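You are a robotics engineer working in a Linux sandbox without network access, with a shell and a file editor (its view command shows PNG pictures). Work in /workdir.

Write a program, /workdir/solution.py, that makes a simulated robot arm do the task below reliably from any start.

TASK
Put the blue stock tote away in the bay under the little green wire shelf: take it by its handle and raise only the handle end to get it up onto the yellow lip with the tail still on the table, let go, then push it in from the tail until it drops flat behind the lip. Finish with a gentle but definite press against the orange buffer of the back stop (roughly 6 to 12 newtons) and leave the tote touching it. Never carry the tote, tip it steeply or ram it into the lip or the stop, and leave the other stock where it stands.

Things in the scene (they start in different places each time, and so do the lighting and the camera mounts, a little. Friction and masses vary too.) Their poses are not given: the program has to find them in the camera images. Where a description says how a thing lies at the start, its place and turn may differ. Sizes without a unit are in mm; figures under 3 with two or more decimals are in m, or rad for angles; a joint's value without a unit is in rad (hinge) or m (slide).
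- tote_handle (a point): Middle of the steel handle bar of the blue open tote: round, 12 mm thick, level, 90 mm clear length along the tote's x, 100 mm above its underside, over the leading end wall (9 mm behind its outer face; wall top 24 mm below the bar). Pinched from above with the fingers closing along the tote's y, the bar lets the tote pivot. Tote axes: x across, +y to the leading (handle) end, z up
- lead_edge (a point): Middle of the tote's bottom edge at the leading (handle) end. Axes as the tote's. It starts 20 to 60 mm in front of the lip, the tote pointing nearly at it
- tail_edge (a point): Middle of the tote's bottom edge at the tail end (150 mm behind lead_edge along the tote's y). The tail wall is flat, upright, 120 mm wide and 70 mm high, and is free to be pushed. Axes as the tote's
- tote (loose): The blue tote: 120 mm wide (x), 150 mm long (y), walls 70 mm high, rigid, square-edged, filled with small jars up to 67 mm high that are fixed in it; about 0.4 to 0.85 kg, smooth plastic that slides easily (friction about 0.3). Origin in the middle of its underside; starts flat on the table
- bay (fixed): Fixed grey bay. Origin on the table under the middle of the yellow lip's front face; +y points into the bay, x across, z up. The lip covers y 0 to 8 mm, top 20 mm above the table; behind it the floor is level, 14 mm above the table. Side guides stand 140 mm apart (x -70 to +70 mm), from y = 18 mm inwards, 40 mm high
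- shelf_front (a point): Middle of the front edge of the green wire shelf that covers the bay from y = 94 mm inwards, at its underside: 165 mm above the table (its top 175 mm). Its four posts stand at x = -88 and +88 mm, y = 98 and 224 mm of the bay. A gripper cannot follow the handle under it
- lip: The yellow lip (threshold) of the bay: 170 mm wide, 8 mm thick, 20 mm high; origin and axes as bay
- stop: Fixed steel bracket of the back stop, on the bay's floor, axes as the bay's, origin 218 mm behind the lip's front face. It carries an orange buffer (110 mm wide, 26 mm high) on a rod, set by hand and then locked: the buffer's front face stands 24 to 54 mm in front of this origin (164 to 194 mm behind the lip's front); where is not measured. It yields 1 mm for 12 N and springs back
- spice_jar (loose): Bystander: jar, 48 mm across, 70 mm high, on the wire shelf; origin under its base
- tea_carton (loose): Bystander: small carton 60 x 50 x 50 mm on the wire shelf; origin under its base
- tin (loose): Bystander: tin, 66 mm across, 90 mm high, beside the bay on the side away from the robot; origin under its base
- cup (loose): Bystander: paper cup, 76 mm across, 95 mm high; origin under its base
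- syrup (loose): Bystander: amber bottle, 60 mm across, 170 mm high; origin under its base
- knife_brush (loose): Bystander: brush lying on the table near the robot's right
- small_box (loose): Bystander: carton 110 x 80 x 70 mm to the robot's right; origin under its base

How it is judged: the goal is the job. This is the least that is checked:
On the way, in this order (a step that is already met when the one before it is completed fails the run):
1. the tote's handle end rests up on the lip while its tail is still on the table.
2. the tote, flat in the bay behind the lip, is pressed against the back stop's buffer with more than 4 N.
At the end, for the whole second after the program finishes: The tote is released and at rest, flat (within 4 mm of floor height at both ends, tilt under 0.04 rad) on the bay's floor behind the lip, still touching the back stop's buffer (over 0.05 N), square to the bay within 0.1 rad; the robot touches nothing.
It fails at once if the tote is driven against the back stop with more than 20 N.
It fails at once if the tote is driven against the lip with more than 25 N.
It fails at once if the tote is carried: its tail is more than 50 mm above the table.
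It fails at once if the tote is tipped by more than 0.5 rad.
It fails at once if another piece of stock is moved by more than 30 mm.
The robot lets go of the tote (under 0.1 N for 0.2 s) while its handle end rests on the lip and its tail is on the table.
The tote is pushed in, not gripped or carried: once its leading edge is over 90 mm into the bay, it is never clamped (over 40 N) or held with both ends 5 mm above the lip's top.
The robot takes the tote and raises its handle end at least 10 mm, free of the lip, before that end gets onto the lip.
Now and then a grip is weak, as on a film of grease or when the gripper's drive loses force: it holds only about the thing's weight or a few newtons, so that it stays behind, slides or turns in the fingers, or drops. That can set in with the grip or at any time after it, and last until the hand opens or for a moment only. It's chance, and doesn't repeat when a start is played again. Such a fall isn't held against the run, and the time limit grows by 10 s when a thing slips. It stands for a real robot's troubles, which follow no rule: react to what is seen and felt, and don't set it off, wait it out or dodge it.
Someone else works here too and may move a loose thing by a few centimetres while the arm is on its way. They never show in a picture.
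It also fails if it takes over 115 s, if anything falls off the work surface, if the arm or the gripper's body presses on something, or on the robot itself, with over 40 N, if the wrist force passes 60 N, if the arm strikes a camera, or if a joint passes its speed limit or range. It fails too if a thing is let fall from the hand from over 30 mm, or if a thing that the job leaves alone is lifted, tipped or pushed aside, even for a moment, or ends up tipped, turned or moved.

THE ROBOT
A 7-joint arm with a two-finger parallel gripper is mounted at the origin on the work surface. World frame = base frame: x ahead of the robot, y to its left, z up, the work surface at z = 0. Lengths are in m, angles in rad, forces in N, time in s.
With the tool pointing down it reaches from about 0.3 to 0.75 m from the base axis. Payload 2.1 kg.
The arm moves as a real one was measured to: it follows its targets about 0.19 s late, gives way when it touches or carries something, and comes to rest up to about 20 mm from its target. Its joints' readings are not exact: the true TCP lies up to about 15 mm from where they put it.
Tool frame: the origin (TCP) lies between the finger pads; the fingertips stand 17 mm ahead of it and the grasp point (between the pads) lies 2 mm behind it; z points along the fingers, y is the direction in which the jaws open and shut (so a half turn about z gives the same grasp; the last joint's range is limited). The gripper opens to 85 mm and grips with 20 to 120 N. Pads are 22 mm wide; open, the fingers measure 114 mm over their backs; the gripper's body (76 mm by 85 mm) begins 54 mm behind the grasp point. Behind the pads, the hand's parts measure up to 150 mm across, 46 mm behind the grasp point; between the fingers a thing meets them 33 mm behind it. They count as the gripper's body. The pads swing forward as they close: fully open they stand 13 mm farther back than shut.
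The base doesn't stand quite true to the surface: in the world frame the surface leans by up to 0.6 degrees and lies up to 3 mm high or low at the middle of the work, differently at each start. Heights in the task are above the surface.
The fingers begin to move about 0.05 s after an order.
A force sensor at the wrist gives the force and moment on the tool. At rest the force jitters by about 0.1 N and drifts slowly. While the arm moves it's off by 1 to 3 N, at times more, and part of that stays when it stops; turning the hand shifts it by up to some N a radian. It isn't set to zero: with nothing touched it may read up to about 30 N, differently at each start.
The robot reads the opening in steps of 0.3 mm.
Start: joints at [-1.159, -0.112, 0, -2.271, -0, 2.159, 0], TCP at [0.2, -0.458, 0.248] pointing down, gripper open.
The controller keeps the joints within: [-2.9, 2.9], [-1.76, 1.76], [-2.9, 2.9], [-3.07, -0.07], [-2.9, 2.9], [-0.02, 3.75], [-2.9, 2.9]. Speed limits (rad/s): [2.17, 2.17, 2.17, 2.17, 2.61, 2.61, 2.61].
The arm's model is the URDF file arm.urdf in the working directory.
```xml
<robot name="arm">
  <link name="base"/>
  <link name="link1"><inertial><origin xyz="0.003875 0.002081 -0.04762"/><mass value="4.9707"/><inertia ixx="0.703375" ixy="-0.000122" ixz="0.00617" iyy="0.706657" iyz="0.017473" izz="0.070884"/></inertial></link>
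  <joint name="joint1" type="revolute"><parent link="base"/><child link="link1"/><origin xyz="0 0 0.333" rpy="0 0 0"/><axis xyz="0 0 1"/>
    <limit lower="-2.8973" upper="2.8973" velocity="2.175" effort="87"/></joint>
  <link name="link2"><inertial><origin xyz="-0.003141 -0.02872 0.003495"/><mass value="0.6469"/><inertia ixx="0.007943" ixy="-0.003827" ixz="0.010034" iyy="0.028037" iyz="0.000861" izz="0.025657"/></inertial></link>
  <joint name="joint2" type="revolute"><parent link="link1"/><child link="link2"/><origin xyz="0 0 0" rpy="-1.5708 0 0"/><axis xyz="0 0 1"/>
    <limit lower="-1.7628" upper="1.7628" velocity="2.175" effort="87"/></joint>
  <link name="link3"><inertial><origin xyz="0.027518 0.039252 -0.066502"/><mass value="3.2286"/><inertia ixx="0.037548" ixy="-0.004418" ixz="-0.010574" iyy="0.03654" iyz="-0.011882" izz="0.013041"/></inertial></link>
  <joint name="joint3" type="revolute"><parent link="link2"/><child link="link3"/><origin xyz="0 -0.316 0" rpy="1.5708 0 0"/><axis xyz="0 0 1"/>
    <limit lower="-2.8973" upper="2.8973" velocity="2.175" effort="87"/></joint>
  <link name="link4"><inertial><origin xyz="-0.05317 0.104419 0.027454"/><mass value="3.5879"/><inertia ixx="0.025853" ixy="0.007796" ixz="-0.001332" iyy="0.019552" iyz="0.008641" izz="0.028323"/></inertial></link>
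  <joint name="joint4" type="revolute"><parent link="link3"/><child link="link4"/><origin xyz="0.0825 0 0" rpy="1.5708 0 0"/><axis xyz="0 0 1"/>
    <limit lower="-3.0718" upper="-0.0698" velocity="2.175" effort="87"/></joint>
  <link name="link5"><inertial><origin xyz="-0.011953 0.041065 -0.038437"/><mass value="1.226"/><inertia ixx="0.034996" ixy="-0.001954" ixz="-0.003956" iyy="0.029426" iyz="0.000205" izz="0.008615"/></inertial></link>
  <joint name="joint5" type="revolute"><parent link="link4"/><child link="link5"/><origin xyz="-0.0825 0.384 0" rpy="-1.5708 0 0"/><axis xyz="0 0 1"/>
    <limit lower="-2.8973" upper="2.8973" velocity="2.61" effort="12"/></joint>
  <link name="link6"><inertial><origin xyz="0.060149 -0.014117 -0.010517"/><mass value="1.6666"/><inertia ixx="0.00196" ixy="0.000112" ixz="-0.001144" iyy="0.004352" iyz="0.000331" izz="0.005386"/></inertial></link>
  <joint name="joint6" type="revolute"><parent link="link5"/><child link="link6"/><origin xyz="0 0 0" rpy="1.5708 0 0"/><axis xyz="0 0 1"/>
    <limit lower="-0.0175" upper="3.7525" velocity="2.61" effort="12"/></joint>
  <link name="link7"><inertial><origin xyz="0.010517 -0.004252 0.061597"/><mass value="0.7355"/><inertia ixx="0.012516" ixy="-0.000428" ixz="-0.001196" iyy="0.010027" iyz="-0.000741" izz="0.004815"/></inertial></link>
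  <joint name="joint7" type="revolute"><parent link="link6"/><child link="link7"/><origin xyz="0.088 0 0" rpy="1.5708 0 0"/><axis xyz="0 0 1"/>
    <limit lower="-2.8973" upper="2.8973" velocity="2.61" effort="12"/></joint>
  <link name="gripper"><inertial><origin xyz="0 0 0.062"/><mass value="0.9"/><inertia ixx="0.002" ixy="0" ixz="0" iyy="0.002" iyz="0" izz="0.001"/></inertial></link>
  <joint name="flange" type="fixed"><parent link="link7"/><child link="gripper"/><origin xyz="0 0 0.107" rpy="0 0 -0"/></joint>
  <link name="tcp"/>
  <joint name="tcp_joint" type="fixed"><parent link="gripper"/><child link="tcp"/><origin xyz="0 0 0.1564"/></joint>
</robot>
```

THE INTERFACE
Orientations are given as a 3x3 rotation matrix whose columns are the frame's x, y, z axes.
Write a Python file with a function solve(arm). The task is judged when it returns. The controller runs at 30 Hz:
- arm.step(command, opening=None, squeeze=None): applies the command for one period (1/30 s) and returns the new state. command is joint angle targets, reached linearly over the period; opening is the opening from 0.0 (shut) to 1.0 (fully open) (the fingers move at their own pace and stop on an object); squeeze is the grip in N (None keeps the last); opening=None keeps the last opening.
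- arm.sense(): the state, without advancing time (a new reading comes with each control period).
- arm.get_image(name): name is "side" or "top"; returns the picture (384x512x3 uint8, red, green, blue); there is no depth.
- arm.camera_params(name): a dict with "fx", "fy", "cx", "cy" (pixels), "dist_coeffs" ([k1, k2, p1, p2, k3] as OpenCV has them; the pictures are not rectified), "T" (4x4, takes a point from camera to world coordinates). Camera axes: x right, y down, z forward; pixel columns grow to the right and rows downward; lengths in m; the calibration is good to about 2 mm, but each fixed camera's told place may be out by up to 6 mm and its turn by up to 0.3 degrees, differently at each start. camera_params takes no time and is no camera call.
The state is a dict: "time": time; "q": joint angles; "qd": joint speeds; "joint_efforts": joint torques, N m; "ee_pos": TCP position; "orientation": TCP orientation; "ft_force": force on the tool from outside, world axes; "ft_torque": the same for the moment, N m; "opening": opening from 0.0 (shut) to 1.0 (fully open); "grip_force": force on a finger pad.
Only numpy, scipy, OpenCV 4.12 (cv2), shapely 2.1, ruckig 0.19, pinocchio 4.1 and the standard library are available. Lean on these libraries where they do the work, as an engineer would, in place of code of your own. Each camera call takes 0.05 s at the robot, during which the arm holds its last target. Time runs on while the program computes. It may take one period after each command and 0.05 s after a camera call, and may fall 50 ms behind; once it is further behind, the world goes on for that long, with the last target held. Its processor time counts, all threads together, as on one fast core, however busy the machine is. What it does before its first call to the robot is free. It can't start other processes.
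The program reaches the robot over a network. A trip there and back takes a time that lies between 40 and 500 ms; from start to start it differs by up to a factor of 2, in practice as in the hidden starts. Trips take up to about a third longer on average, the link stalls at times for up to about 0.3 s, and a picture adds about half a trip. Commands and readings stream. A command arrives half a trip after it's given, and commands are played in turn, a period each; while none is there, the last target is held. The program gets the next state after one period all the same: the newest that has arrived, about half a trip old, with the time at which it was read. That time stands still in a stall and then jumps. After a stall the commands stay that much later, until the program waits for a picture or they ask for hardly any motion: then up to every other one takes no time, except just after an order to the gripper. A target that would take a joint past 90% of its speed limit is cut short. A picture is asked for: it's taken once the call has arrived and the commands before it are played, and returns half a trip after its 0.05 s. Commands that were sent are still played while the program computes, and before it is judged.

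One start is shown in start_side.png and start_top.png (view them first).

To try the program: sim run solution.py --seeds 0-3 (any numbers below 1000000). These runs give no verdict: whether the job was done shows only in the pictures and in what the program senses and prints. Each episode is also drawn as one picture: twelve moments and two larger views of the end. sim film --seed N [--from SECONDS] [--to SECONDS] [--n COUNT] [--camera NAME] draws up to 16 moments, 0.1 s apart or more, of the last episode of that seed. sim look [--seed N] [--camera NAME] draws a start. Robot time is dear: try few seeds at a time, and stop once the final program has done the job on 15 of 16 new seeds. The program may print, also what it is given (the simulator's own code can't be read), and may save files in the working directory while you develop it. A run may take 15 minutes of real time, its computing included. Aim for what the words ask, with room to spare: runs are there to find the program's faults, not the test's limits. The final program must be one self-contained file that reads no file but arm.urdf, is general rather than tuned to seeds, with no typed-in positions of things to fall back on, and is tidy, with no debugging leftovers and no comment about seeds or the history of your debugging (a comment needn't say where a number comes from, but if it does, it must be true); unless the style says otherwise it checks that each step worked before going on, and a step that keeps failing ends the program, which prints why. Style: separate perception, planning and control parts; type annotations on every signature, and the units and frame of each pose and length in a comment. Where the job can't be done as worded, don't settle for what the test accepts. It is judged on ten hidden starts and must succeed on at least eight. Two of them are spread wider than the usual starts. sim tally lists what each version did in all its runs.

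View /workdir/start_side.png

View /workdir/start_top.png

```bash
cd /workdir; ls -la; sim --help; sim run --help; sim look --help; sim film --help; nproc; python3 -V
```

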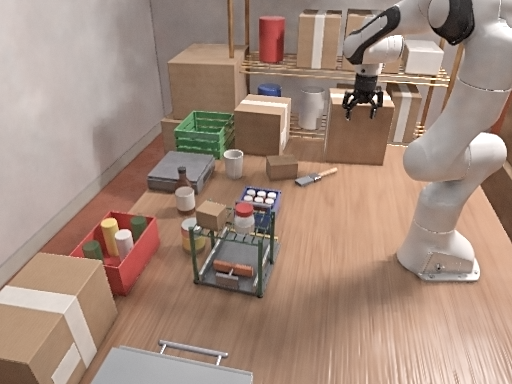

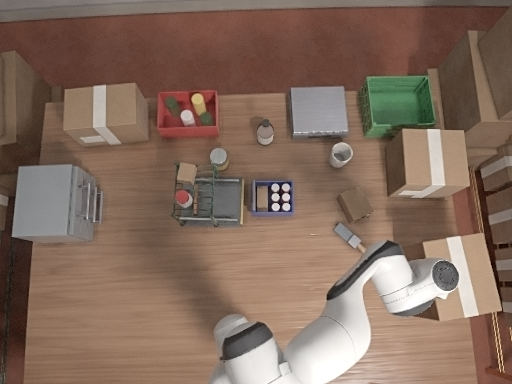

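```text
total 536
drwxr-xr-x  3 agent agent   4096 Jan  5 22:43 .
drwxr-xr-x 23 root  root    4096 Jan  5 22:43 ..
-rw-r--r--  1 agent agent   3563 Jan  1  1970 arm.urdf
drwxr-xr-x  2 agent agent   4096 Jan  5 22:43 pics
-rw-r--r--  1 agent agent 272284 Jan  1  1970 start_side.png
-rw-r--r--  1 agent agent 257231 Jan  1  1970 start_top.png
usage: sim [-h] {run,look,film,tally} ...

positional arguments:
  {run,look,film,tally}

options:
  -h, --help            show this help message and exit
usage: sim run [-h] [--seeds SEEDS] [--film] program

positional arguments:
  program

options:
  -h, --help     show this help message and exit
  --seeds SEEDS
  --film
usage: sim look [-h] [--seed SEED] [--camera CAMERA]

options:
  -h, --help       show this help message and exit
  --seed SEED
  --camera CAMERA
usage: sim film [-h] [--seed SEED] [--from START] [--to STOP] [--n N]
                [--camera CAMERA]

options:
  -h, --help       show this help message and exit
  --seed SEED
  --from START
  --to STOP
  --n N
  --camera CAMERA
4
Python 3.13.15
```

```bash
cd /workdir; ls -la . pics; mkdir -p dev; cat > dev/cap.py <<'E'
import numpy as np, pickle, time, os
def solve(arm):
    d={}
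    s=arm.sense(); print(s)
    for n in ("top","side"):
        d[n]=arm.get_image(n); d[n+"_p"]=arm.camera_params(n); print(d[n+"_p"], arm.sense()["time"])
    d["top2"]=arm.get_image("top")
    d["s"]=s
    print(os.getcwd())
    pickle.dump(d,open("/workdir/dev/cap_%d.pkl"%(time.time_ns()),"wb"))
E
time sim run dev/cap.py --seeds 0-1; ls dev pics; sim tally
```

```text
.:
total 536
drwxr-xr-x  3 agent agent   4096 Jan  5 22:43 .
drwxr-xr-x 23 root  root    4096 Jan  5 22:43 ..
-rw-r--r--  1 agent agent   3563 Jan  1  1970 arm.urdf
drwxr-xr-x  2 agent agent   4096 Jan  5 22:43 pics
-rw-r--r--  1 agent agent 272284 Jan  1  1970 start_side.png
-rw-r--r--  1 agent agent 257231 Jan  1  1970 start_top.png

pics:
total 8
drwxr-xr-x 2 agent agent 4096 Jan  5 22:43 .
drwxr-xr-x 3 agent agent 4096 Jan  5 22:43 ..
seed 0: ran (2.24 s)
  peaks (forces smoothed over 0.04 s; joint_speed as a share of its limit): {'wrist_N': 0.05, 'joint_speed': 0.0}
  printed:
    {'time': 0.0, 'q': array([-1.15900138e+00, -1.07150593e-01,  2.84593913e-06, -2.27054752e+00,
            6.92440931e-09,  2.15917482e+00,  2.78225682e-06]), 'qd': array([-1.39114190e-03,  5.14385212e-05, -9.69070284e-04,  9.56601648e-04,
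            7.39694486e-04,  2.31266848e-03,  1.21754446e-04]), 'joint_efforts': array([ -0.07752798, -26.83442161,  -0.15558286,  22.79061899,
             0.57732649,   2.56421302,   0.03179817]), 'ee_pos': array([ 0.20001727, -0.45794623,  0.24620281]), 'orientation': array([[ 4.00251339e-01, -9.16403846e-01, -1.69019939e-03],
           [-9.16395678e-01, -4.00254908e-01,  3.86902154e-03],
           [-4.22209682e-03,  3.10364097e-07, -9.99991087e-01]]), 'ft_force': array([  5.558528  ,  10.83343875, -18.1555746 ]), 'ft_torque': array([ 0.33093686, -0.01067485,  0.09344688]), 'grip_force': 0.0, 'opening': 1.0005386416861828}
    {'fx': 403.6870313726406, 'fy': 403.6870313726406, 'cx': 256.4624945993553, 'cy': 188.61287969802052, 'dist_coeffs': array([-0.06409671,  0.        ,  0.        ,  0.        ,  0.        ]), 'T': array([[-0.02119816, -0.97460161,  0.22294023,  0.20258725],
           [-0.99974457,  0.02241184,  0.00291501, -0.05178083],
           [-0.00783747, -0.22282149, -0.97482776,  1.48657631],
           [ 0.        ,  0.        ,  0.        ,  1.        ]])} 0.2083
    {'fx': 378.26933353857817, 'fy': 378.26933353857817, 'cx': 254.58052984341654, 'cy': 196.16418673381008, 'dist_coeffs': array([-0.04402137,  0.        ,  0.        ,  0.        ,  0.        ]), 'T': array([[-0.97423727, -0.13071136,  0.18378324,  0.30471828],
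           [-0.22495536,  0.50531927, -0.83309515,  0.90951871],
           [ 0.01602579, -0.85297537, -0.52170509,  0.72056571],
           [ 0.        ,  0.        ,  0.        ,  1.        ]])} 0.5417
    /workdir
seed 1: ran (2.32 s)
  peaks (forces smoothed over 0.04 s; joint_speed as a share of its limit): {'wrist_N': 0.06, 'joint_speed': 0.0}
  printed:
    {'time': 0.0, 'q': array([-1.15899961e+00, -1.07154021e-01,  3.74188257e-07, -2.27054946e+00,
            4.42660797e-07,  2.15917955e+00, -7.09774374e-07]), 'qd': array([-0.00129267, -0.00062602,  0.0015488 ,  0.00130823,  0.00078767,
            0.00138143,  0.00056251]), 'joint_efforts': array([  0.19045112, -26.86860583,   0.14220225,  22.79644603,
             0.59922637,   2.56725114,   0.03061634]), 'ee_pos': array([ 0.20001735, -0.45794702,  0.24620406]), 'orientation': array([[ 4.00253700e-01, -9.16402820e-01, -1.68713089e-03],
           [-9.16394676e-01, -4.00257256e-01,  3.86356934e-03],
           [-4.21587222e-03, -3.30156744e-07, -9.99991113e-01]]), 'ft_force': array([  1.65470528, -10.22092247,  -4.67877588]), 'ft_torque': array([ 0.02342232, -0.00698087,  0.01068681]), 'grip_force': 0.0, 'opening': 1.0005386416861828}
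    {'fx': 403.6870313726406, 'fy': 403.6870313726406, 'cx': 256.4624945993553, 'cy': 188.61287969802052, 'dist_coeffs': array([-0.06409671,  0.        ,  0.        ,  0.        ,  0.        ]), 'T': array([[-3.54657538e-02, -9.74613656e-01,  2.21066510e-01,
             1.97300928e-01],
           [-9.99330203e-01,  3.65818742e-02,  9.55346691e-04,
            -3.21083533e-02],
           [-9.01812116e-03, -2.20884558e-01, -9.75258266e-01,
             1.50745893e+00],
           [ 0.00000000e+00,  0.00000000e+00,  0.00000000e+00,
             1.00000000e+00]])} 0.2417
    {'fx': 378.26933353857817, 'fy': 378.26933353857817, 'cx': 254.58052984341654, 'cy': 196.16418673381008, 'dist_coeffs': array([-0.04402137,  0.        ,  0.        ,  0.        ,  0.        ]), 'T': array([[-0.97985205, -0.09601212,  0.17513318,  0.31018688],
           [-0.1994493 ,  0.51642001, -0.8327847 ,  0.92824231],
           [-0.01048485, -0.85093599, -0.52516475,  0.72799479],
           [ 0.        ,  0.        ,  0.        ,  1.        ]])} 0.5167
    /workdir
2 run
dev:
cap.py
cap_1799214504141036578.pkl
cap_1799214504202917000.pkl

pics:
version 1, dev/cap.py: 2 runs, on seeds 0-1; peak wrist force 0 N, highest fall 0 mm, largest shift of a thing to be left alone 0 mm
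The program as it stands hasn't run.

real	0m4.572s
user	0m0.035s
sys	0m0.004s
```

```bash
cd /workdir; sim run dev/cap.py --seeds 2-11 | grep -E "^seed"; cd dev; i=0; for f in $(ls cap_1*.pkl | sort); do mv $f c$i.pkl; i=$((i+1)); done; cat > crop.py <<'E'
import pickle,cv2,numpy as np
for cam,(x0,y0,w,h) in dict(top=(150,130,180,140),side=(160,160,180,150)).items():
    t=[cv2.resize(pickle.load(open(f"c{i}.pkl","rb"))[cam][y0:y0+h,x0:x0+w,::-1],None,fx=2.8,fy=2.8,interpolation=cv2.INTER_CUBIC) for i in range(12)]
    cv2.imwrite(f"{cam}.png",np.vstack([np.hstack(t[i:i+4]) for i in (0,4,8)]))
d=pickle.load(open("c0.pkl","rb"))
cv2.imwrite("z.png",np.vstack([cv2.resize(d["top"][155:240,165:305,::-1],None,fx=9,fy=9,interpolation=cv2.INTER_CUBIC),cv2.resize(d["side"][175:300,165:305,::-1],None,fx=9,fy=9,interpolation=cv2.INTER_CUBIC)]))
E
python3 crop.py; ls; sim look --seed 3; ls ../pics
```

View /workdir/dev/top.png

View /workdir/dev/side.png

View /workdir/dev/z.png

```text
seed 2: ran (2.48 s)
seed 3: ran (2.26 s)
seed 4: ran (2.66 s)
seed 5: ran (2.85 s)
seed 6: ran (2.33 s)
seed 7: ran (2.78 s)
seed 8: ran (2.34 s)
seed 9: ran (2.61 s)
seed 10: ran (2.18 s)
seed 11: ran (2.39 s)
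c0.pkl
c1.pkl
c10.pkl
c11.pkl
c2.pkl
c3.pkl
c4.pkl
c5.pkl
c6.pkl
c7.pkl
c8.pkl
c9.pkl
cap.py
crop.py
side.png
top.png
z.png
picture: /workdir/dev/pics/look_1.png
```

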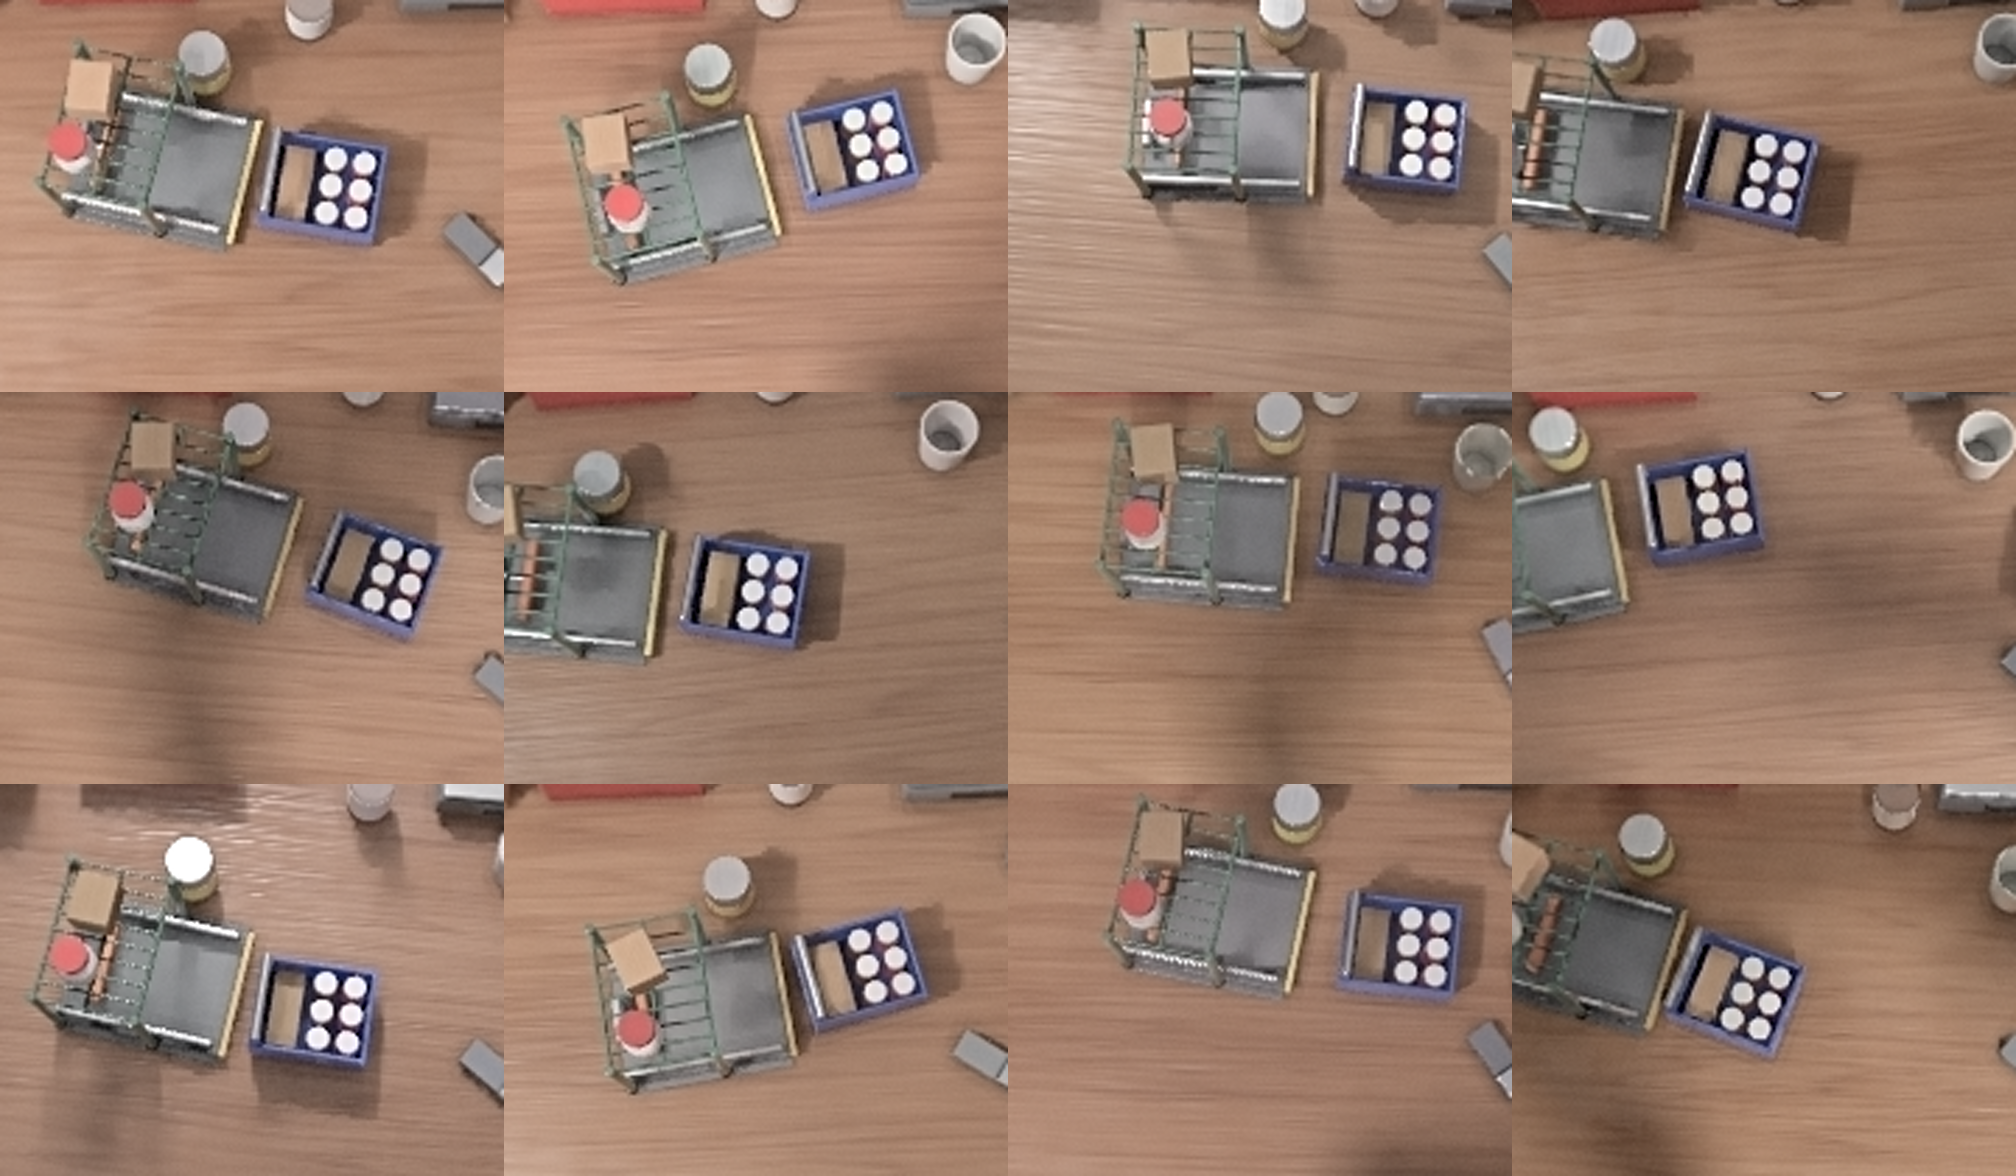

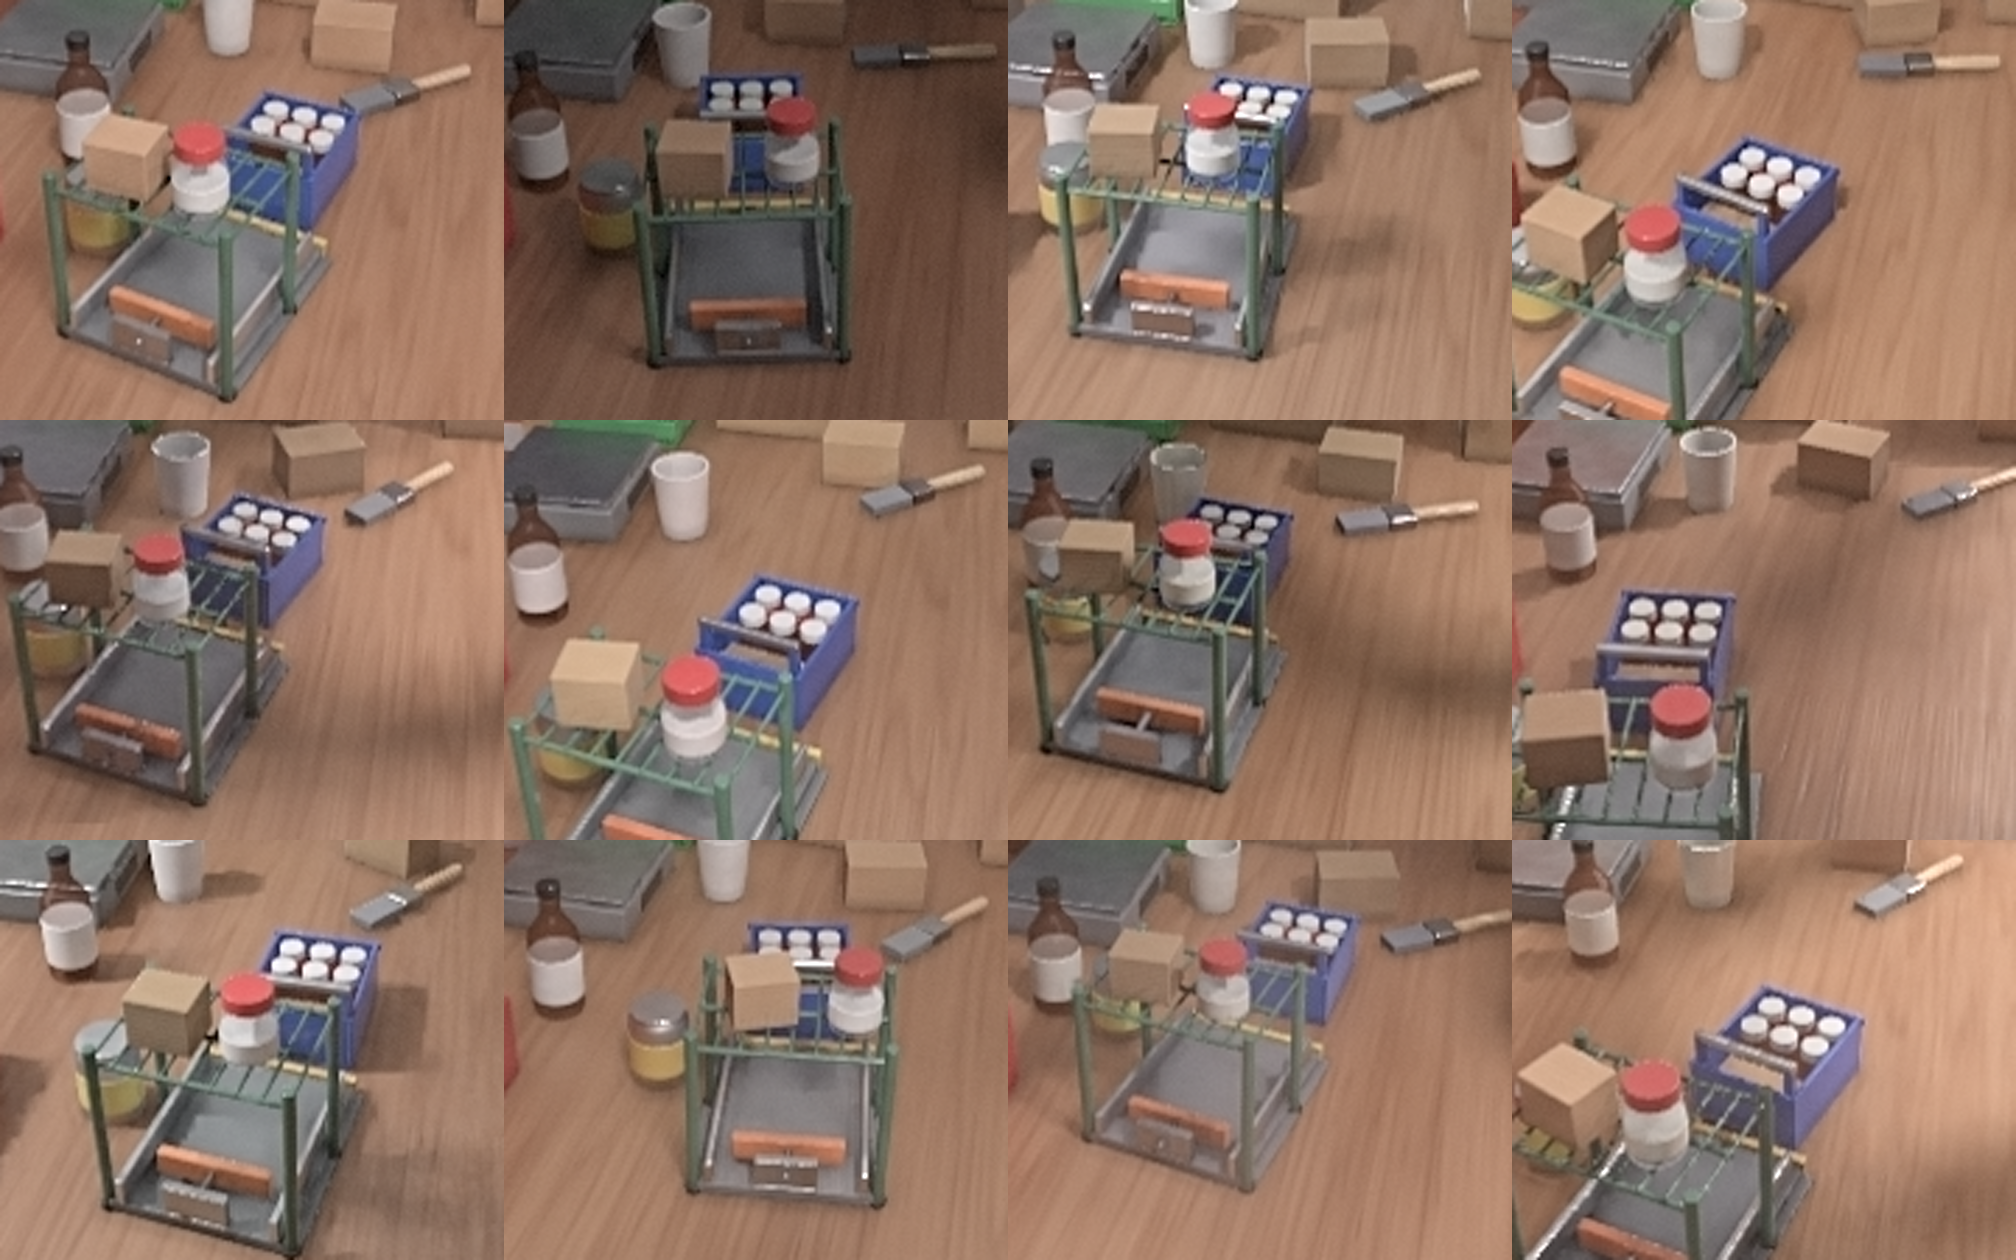

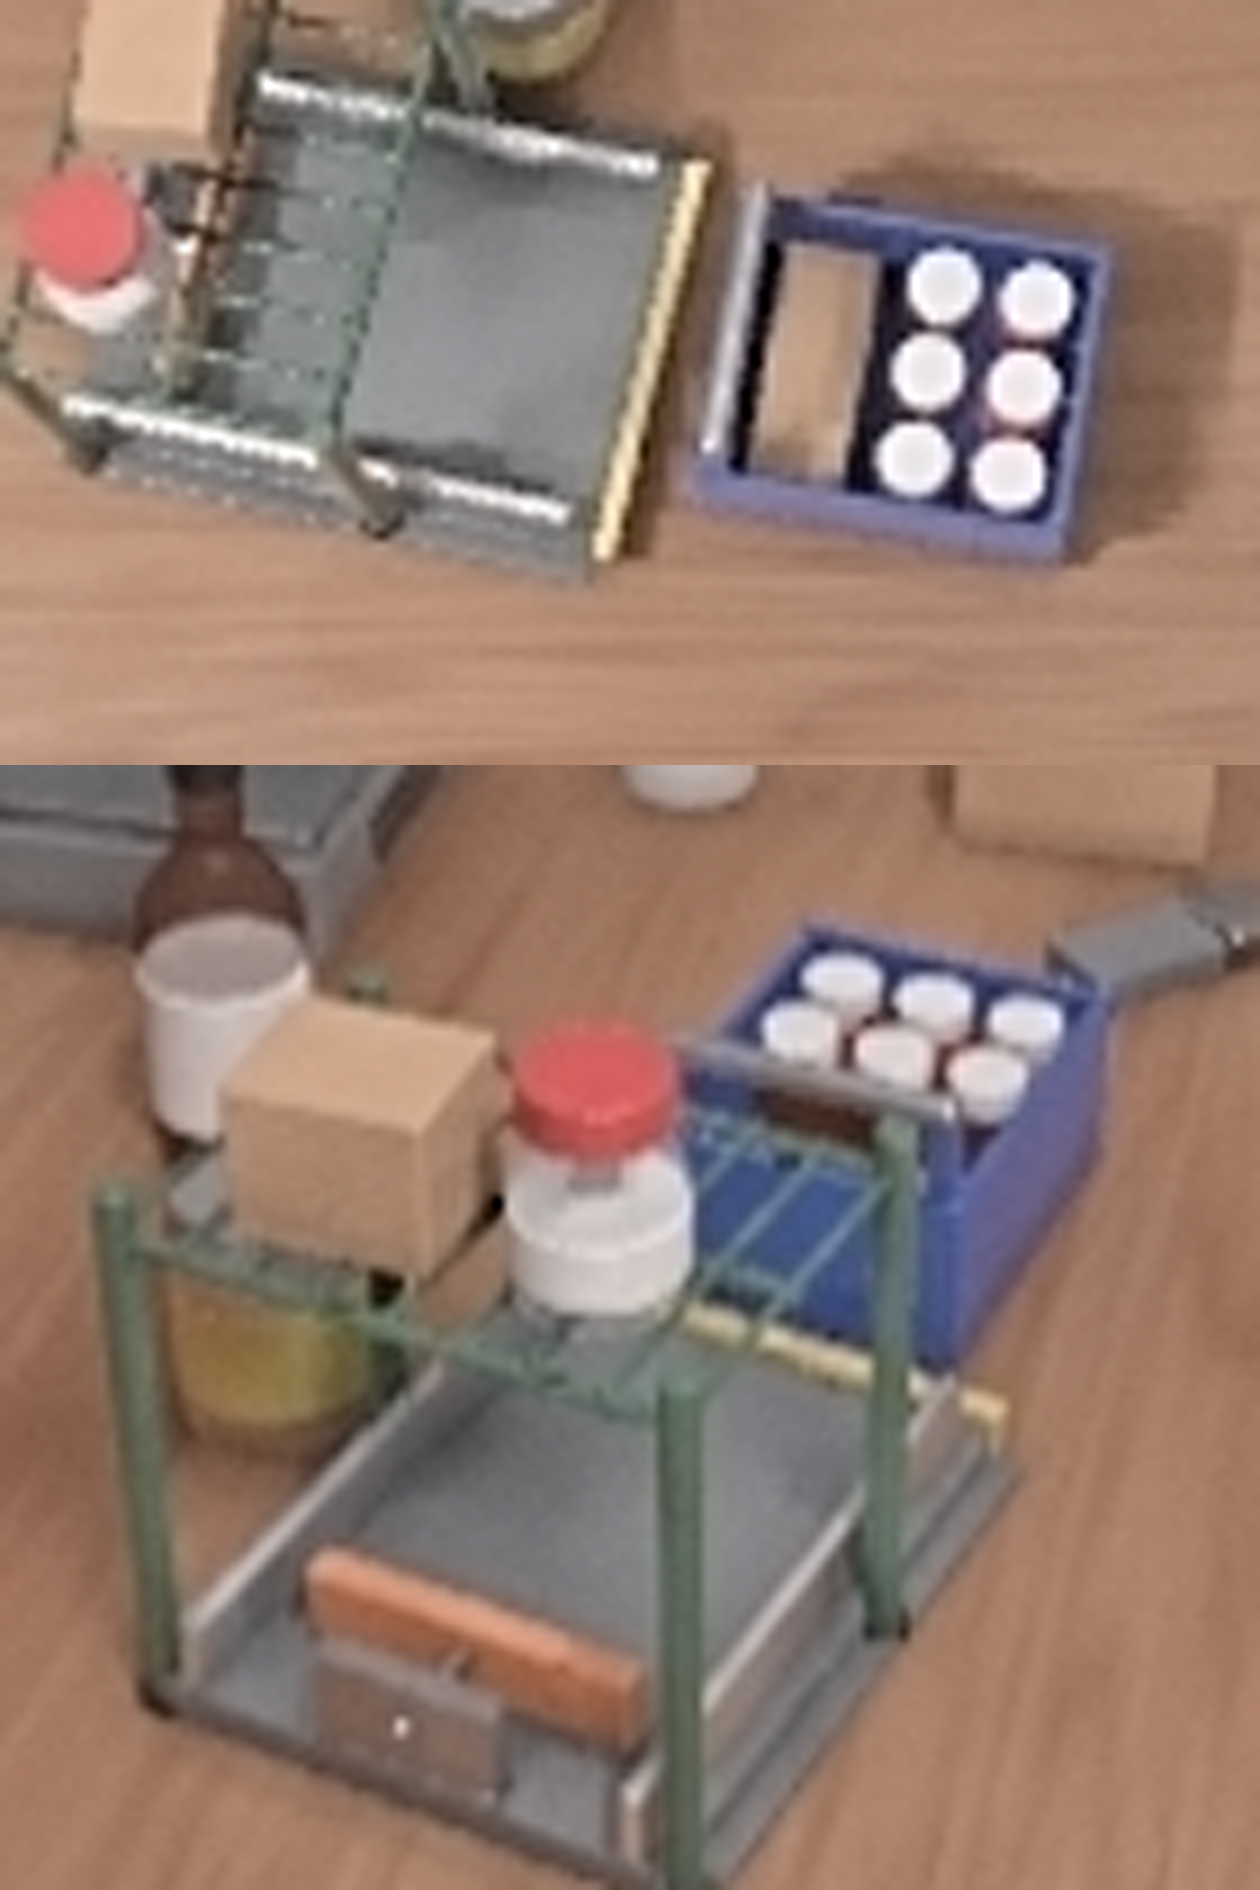

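```bash
cd /workdir/dev; cat > m1.py <<'E'
import pickle,cv2,numpy as np
from scipy.optimize import least_squares
np.set_printoptions(precision=1,suppress=True,linewidth=200)
def K(p): return np.array([[p['fx'],0,p['cx']],[0,p['fy'],p['cy']],[0,0,1]])
def proj(p,P):
    T=np.linalg.inv(p['T']); Q=P@T[:3,:3].T+T[:3,3]; u=Q[...,:2]/Q[...,2:]; r=(u**2).sum(-1,keepdims=True)
    return u*(1+p['dist_coeffs'][0]*r)*p['fx']+[p['cx'],p['cy']]
def back(p,uv,z):
    n=cv2.undistortPoints(np.array(uv,float).reshape(-1,1,2),K(p),p['dist_coeffs']).reshape(-1,2)
    d=np.c_[n,np.ones(len(n))]@p['T'][:3,:3].T; o=p['T'][:3,3]
    return o+d*((z-o[2])/d[:,2:])
def rect(p,img,c,yaw,z,xs,ys):
    X,Y=np.meshgrid(xs,ys); P=np.stack([c[0]+X*np.cos(yaw)-Y*np.sin(yaw),c[1]+X*np.sin(yaw)+Y*np.cos(yaw),X*0+z],-1)
    return cv2.remap(img.astype(np.float32),proj(p,P).astype(np.float32),None,cv2.INTER_CUBIC)
if __name__=="__main__":
  A=[];B=[];Ys=[]
  for i in range(12):
    d=pickle.load(open(f"c{i}.pkl","rb")); im=d['top'].astype(np.float32); p=d['top_p']
    blue=((im[...,2]-np.maximum(im[...,0],im[...,1]))/(im.sum(-1)/3+10)>0.15).astype(np.uint8)
    n,l,st,ce=cv2.connectedComponentsWithStats(cv2.morphologyEx(blue,cv2.MORPH_CLOSE,np.ones((3,3))))
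    k=1+st[1:,4].argmax(); hull=cv2.convexHull(cv2.findNonZero((l==k).astype(np.uint8))); m=cv2.fillConvexPoly(blue*0,hull,1)
    w=im.min(-1); hi=np.percentile(w[m>0],90)
    n,l,st,ce=cv2.connectedComponentsWithStats(((w>0.7*hi)&(m>0)).astype(np.uint8),connectivity=4)
    ok=[j for j in range(1,n) if 30<st[j,4]<75 and max(st[j,2:4])<11]
    P=back(p,ce[ok],0.067)[:,:2]; c=P.mean(0); u,s,vt=np.linalg.svd(P-c); ax=vt[0]*np.sign(vt[0,0]); yaw=np.arctan2(ax[1],ax[0])
    L=(P-c)@np.array([ax,[-ax[1],ax[0]]]).T*1000
    print(i,len(ok),st[ok,4],c*1000,round(yaw,3),np.sort(abs(L[:,0]))[2:].mean(),abs(L[:,1]).mean(), (d['top2']-im).std())
    g=np.arange(-.15,.15,.0005)
    A.append(rect(p,im,c,yaw,.07,g,g)); B.append(rect(p,im,c,yaw,.1,g,g))
    y=(np.minimum(im[...,0],im[...,1])-im[...,2]-abs(im[...,0]-im[...,1]))/(im.mean(-1)+10)
    Ys.append(cv2.resize(np.clip(y[130:270,130:310]*400+100,0,255),None,fx=2,fy=2))
  A=np.mean(A,0);B=np.mean(B,0)
  cv2.imwrite("z.png",np.vstack([cv2.resize(np.hstack([A,B])[...,::-1],(1440,720)),np.dstack([np.vstack([np.hstack(Ys[i:i+4]) for i in (0,4,8)])]*3)]))
  for j in list(range(190,240,3))+list(range(460,530,3)): print(round(g[j]*1000,1),A[j,240:360].mean(0),B[j,240:360].mean(0), A[j,175:185].mean(0))
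E
python3 m1.py
cat > p1.py <<'E'
import numpy as np, pickle, time, pinocchio as pin
from scipy.spatial.transform import Rotation as Ro
M=pin.buildModelFromUrdf("arm.urdf"); D=M.createData(); F=M.getFrameId("tcp")
def ik(q,p,R,q3=0):
    q=q.copy()
    for _ in range(4):
        J=pin.computeFrameJacobian(M,D,q,F,pin.LOCAL_WORLD_ALIGNED); pin.framesForwardKinematics(M,D,q); T=D.oMf[F]
        e=np.r_[p-T.translation,pin.log3(R@T.rotation.T),q3-q[2]]
        J=np.vstack([J,np.eye(7)[2]])
        q+=np.linalg.solve(J.T@J+1e-5*np.eye(7),J.T@e)
    return q
def solve(arm):
    s=arm.sense(); S=dict(q=s['q'].copy(),p=s['ee_pos'],R=s['orientation'],q3=0); log=[]; ims=[]
    def mv(p,R,T,op=None,q3=0,lin=False):
        p=np.array(p); n=int(T*30); w=pin.log3(R@S['R'].T)
        for i in range(1,n+1):
            u=i/n; u=u if lin else u**3*(10-15*u+6*u*u); pp=S['p']+(p-S['p'])*u
            S['q']=ik(S['q'],pp,pin.exp3(w*u)@S['R'],S['q3']+(q3-S['q3'])*u); s=arm.step(S['q'],op); log.append(dict(s,cmd=S['q'],p=pp))
        S.update(p=p,R=R,q3=q3)
    def pic(): ims.append({n:arm.get_image(n) for n in("top","side")}|dict(s=arm.sense()))
    Dn=np.diag([1.,-1,-1]); Rp=Ro.from_euler('x',.6).as_matrix()@Ro.from_euler('z',-np.pi/2).as_matrix()@Dn
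    pic()
    mv([.36,-.12,.25],Rp,3); mv([.36,-.12,.1],Rp,2); mv(S['p'],Rp,1.5); pic(); mv(S['p'],Rp,1.5,0); pic()
    mv([.36,-.06,.1],Rp,6,lin=True);mv([.36,-.05,.1],Rp,4,lin=True); mv(S['p'],Rp,1.5); mv([.36,-.07,.1],Rp,4,lin=True)
    mv([.36,-.12,.25],Rp,2,1); mv([.5,-.06,.22],Dn,3); mv([.5,-.06,.17],Dn,1.5);mv(S['p'],Dn,1.5); pic()
    mv(S['p'],Dn,3,q3=-.8);mv(S['p'],Dn,1,q3=-.8); pic()
    mv([.5,-.2,.17],Rp,4);mv(S['p'],Rp,1); pic()
    pickle.dump((log,ims,{n:arm.camera_params(n) for n in("top","side")}),open("dev/p1.pkl","wb"))
E
cd ..; sim run dev/p1.py --seeds 0; python3 -c "import matplotlib; print(1)"
```

View /workdir/dev/z.png

```text
0 6 [52 51 52 52 53 51] [ 496.3 -106.2] -0.183 35.85657787574405 18.983009771293506 1.9967258
1 6 [49 51 47 51 47 50] [ 552.4 -125.3] 0.205 35.37946039757948 18.995890455524286 1.8736812
2 6 [52 47 50 47 50 47] [ 551.7 -177. ] -0.049 35.95363611945613 18.992456528793273 2.0852191
3 6 [49 48 47 45 47 48] [523.2   4. ] -0.322 35.93959867181191 19.037462759942958 2.2996776
4 2 [48 47] [ 540.4 -166.9] 1.282 nan 5.334274688628682e-14 2.2135913
5 6 [48 50 52 49 51 48] [474.    5.1] -0.254 35.70893633967302 18.969798015048088 2.2277143
6 2 [40 47] [ 552. -191.] -0.143 nan 2.154268883109976e-14 2.0360243
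7 6 [44 49 46 49 49 45] [611.2  55.8] 0.122 35.59124049372201 18.962945237973305 2.2267163
8 6 [50 49 52 48 52 51] [445.4 -77.3] -0.063 35.960511374789334 19.061005039144195 2.0529222
9 4 [50 50 49 41] [ 527.  -148.8] 0.618 39.88884625408017 11.859561547993893 2.0892158
10 6 [51 44 50 47 49 46] [ 512.  -201.7] -0.1 36.00281714139602 19.10493081063611 2.3058796
11 6 [51 44 46 49 51 47] [451.1  44.5] -0.331 35.538835357787725 18.76020452545671 2.2874029
-55.0 [112.   88.2  78.8] [115.3  90.5  79.9] [125.3  98.1  85.6]
-53.5 [109.1  86.7  79.7] [112.7  89.1  80.6] [123.2  96.9  86.2]
-52.0 [106.2  85.5  81.4] [110.6  88.4  82.4] [121.8  96.8  88.4]
-50.5 [103.6  84.8  84.2] [109.4  88.9  85.8] [120.4  97.   91. ]
-49.0 [101.6  85.   88.2] [108.8  90.2  90.4] [118.9  97.1  93.9]
-47.5 [101.6  87.2  94.4] [108.6  92.   95.7] [117.2  97.1  97.3]
-46.0 [105.8  93.7 104.8] [109.1  94.5 101.9] [116.9  98.3 101.7]
-44.5 [114.1 104.1 118.9] [110.4  97.8 108.6] [119.5 102.8 109.6]
-43.0 [121.7 113.6 131.5] [111.  100.2 114.1] [123.  108.  117.7]
-41.5 [120.5 113.8 134. ] [108.8  99.6 116. ] [124.1 110.6 122.8]
-40.0 [106.4 100.6 122.2] [102.8  94.8 112.8] [121.8 109.5 124.1]
-38.5 [ 84.4  79.1 101.2] [ 93.4  86.2 105.1] [118.6 107.2 123.5]
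-37.0 [65.6 60.4 82. ] [82.6 75.8 95. ] [117.3 106.5 124.2]
-35.5 [56.8 51.4 71.9] [75.9 69.2 88. ] [117.  106.6 125.3]
-34.0 [61.7 55.7 74.7] [78.8 71.9 89.7] [116.5 106.2 125.5]
-32.5 [80.1 73.4 90.7] [90.3 83.  99.3] [116.  105.8 125.2]
-31.0 [105.5  98.2 113.4] [105.9  98.1 112.6] [115.5 105.3 124.7]
80.0 [152.7 134.2 123.6] [117.8 102.3  94.8] [113.9 103.4 120.2]
81.5 [137.1 120.1 111.7] [105.8  91.7  85.7] [113.3 103.1 120.3]
83.0 [114.3  99.1  92.9] [95.2 82.5 78.1] [112.5 102.5 120.2]
84.5 [88.6 75.3 71.3] [87.2 75.7 73. ] [111.6 101.9 120. ]
86.0 [66.4 55.  53. ] [81.2 70.8 69.7] [110.9 101.4 119.8]
87.5 [54.1 44.3 44.2] [78.1 68.5 68.9] [110.2 100.8 119.4]
89.0 [55.8 47.2 49.2] [81.8 72.9 74.5] [109.5 100.2 118.9]
90.5 [70.9 63.3 67.1] [94.7 86.5 88.9] [108.8  99.4 118.1]
92.0 [93.1 86.1 91.4] [114.3 106.5 109.4] [108.5  98.9 117.5]
93.5 [115.  108.6 114.7] [135.3 127.7 131.1] [108.   98.1 116.4]
95.0 [132.9 126.8 133.3] [154.6 147.2 150.7] [107.6  97.1 114.9]
96.5 [146.1 140.2 146.6] [168.7 161.4 164.8] [108.   96.8 113.7]
98.0 [153.3 147.1 153.4] [171.5 163.8 167.1] [108.8  96.8 112.3]
99.5 [153.3 146.3 152.3] [160.4 152.  155.2] [109.7  96.6 110.4]
101.0 [148.  140.  145.4] [140.9 131.4 134.3] [111.4  97.2 108.9]
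102.5 [141.8 132.6 137.1] [122.5 111.6 114.1] [116.4 100.7 109.8]
104.0 [136.8 126.3 129.6] [111.8  99.5 101.1] [122.9 105.7 112. ]
105.5 [131.5 119.4 121.3] [108.9  95.2  95.5] [127.3 108.5 111.7]
107.0 [124.9 111.1 111.3] [110.4  95.2  94.1] [128.7 108.1 108.2]
108.5 [119.2 103.7 102.2] [113.8  97.2  94.5] [128.1 106.  103.2]
110.0 [117.  100.   96.6] [117.6  99.6  95.3] [129.  105.4  99.7]
111.5 [118.8 100.3  95.1] [121.6 102.3  96.3] [132.1 107.4  99.2]
113.0 [122.8 103.   96.2] [125.7 105.5  97.9] [134.8 109.1  98.7]
114.5 [126.5 105.6  97.3] [129.2 108.2  99.1] [135.8 109.3  97. ]
seed 0: ran (45.59 s)
  peaks (forces smoothed over 0.04 s; joint_speed as a share of its limit): {'wrist_N': 0.57, 'joint_speed': 0.28}
seed 0 drawn, picture: /workdir/pics/film_13_0.png
1 run
/workdir/dev/m1.py:27: RuntimeWarning: Mean of empty slice.
  print(i,len(ok),st[ok,4],c*1000,round(yaw,3),np.sort(abs(L[:,0]))[2:].mean(),abs(L[:,1]).mean(), (d['top2']-im).std())
numpy/_core/_methods.py:144: RuntimeWarning: invalid value encountered in scalar divide
  ret = ret.dtype.type(ret / rcount)
[ WARN:0@1.336] global loadsave.cpp:1063 imwrite_ Unsupported depth image for selected encoder is fallbacked to CV_8U.
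Traceback (most recent call last):
  File "<string>", line 1, in <module>
    import matplotlib; print(1)
    ^^^^^^^^^^^^^^^^^
ModuleNotFoundError: No module named 'matplotlib'
```

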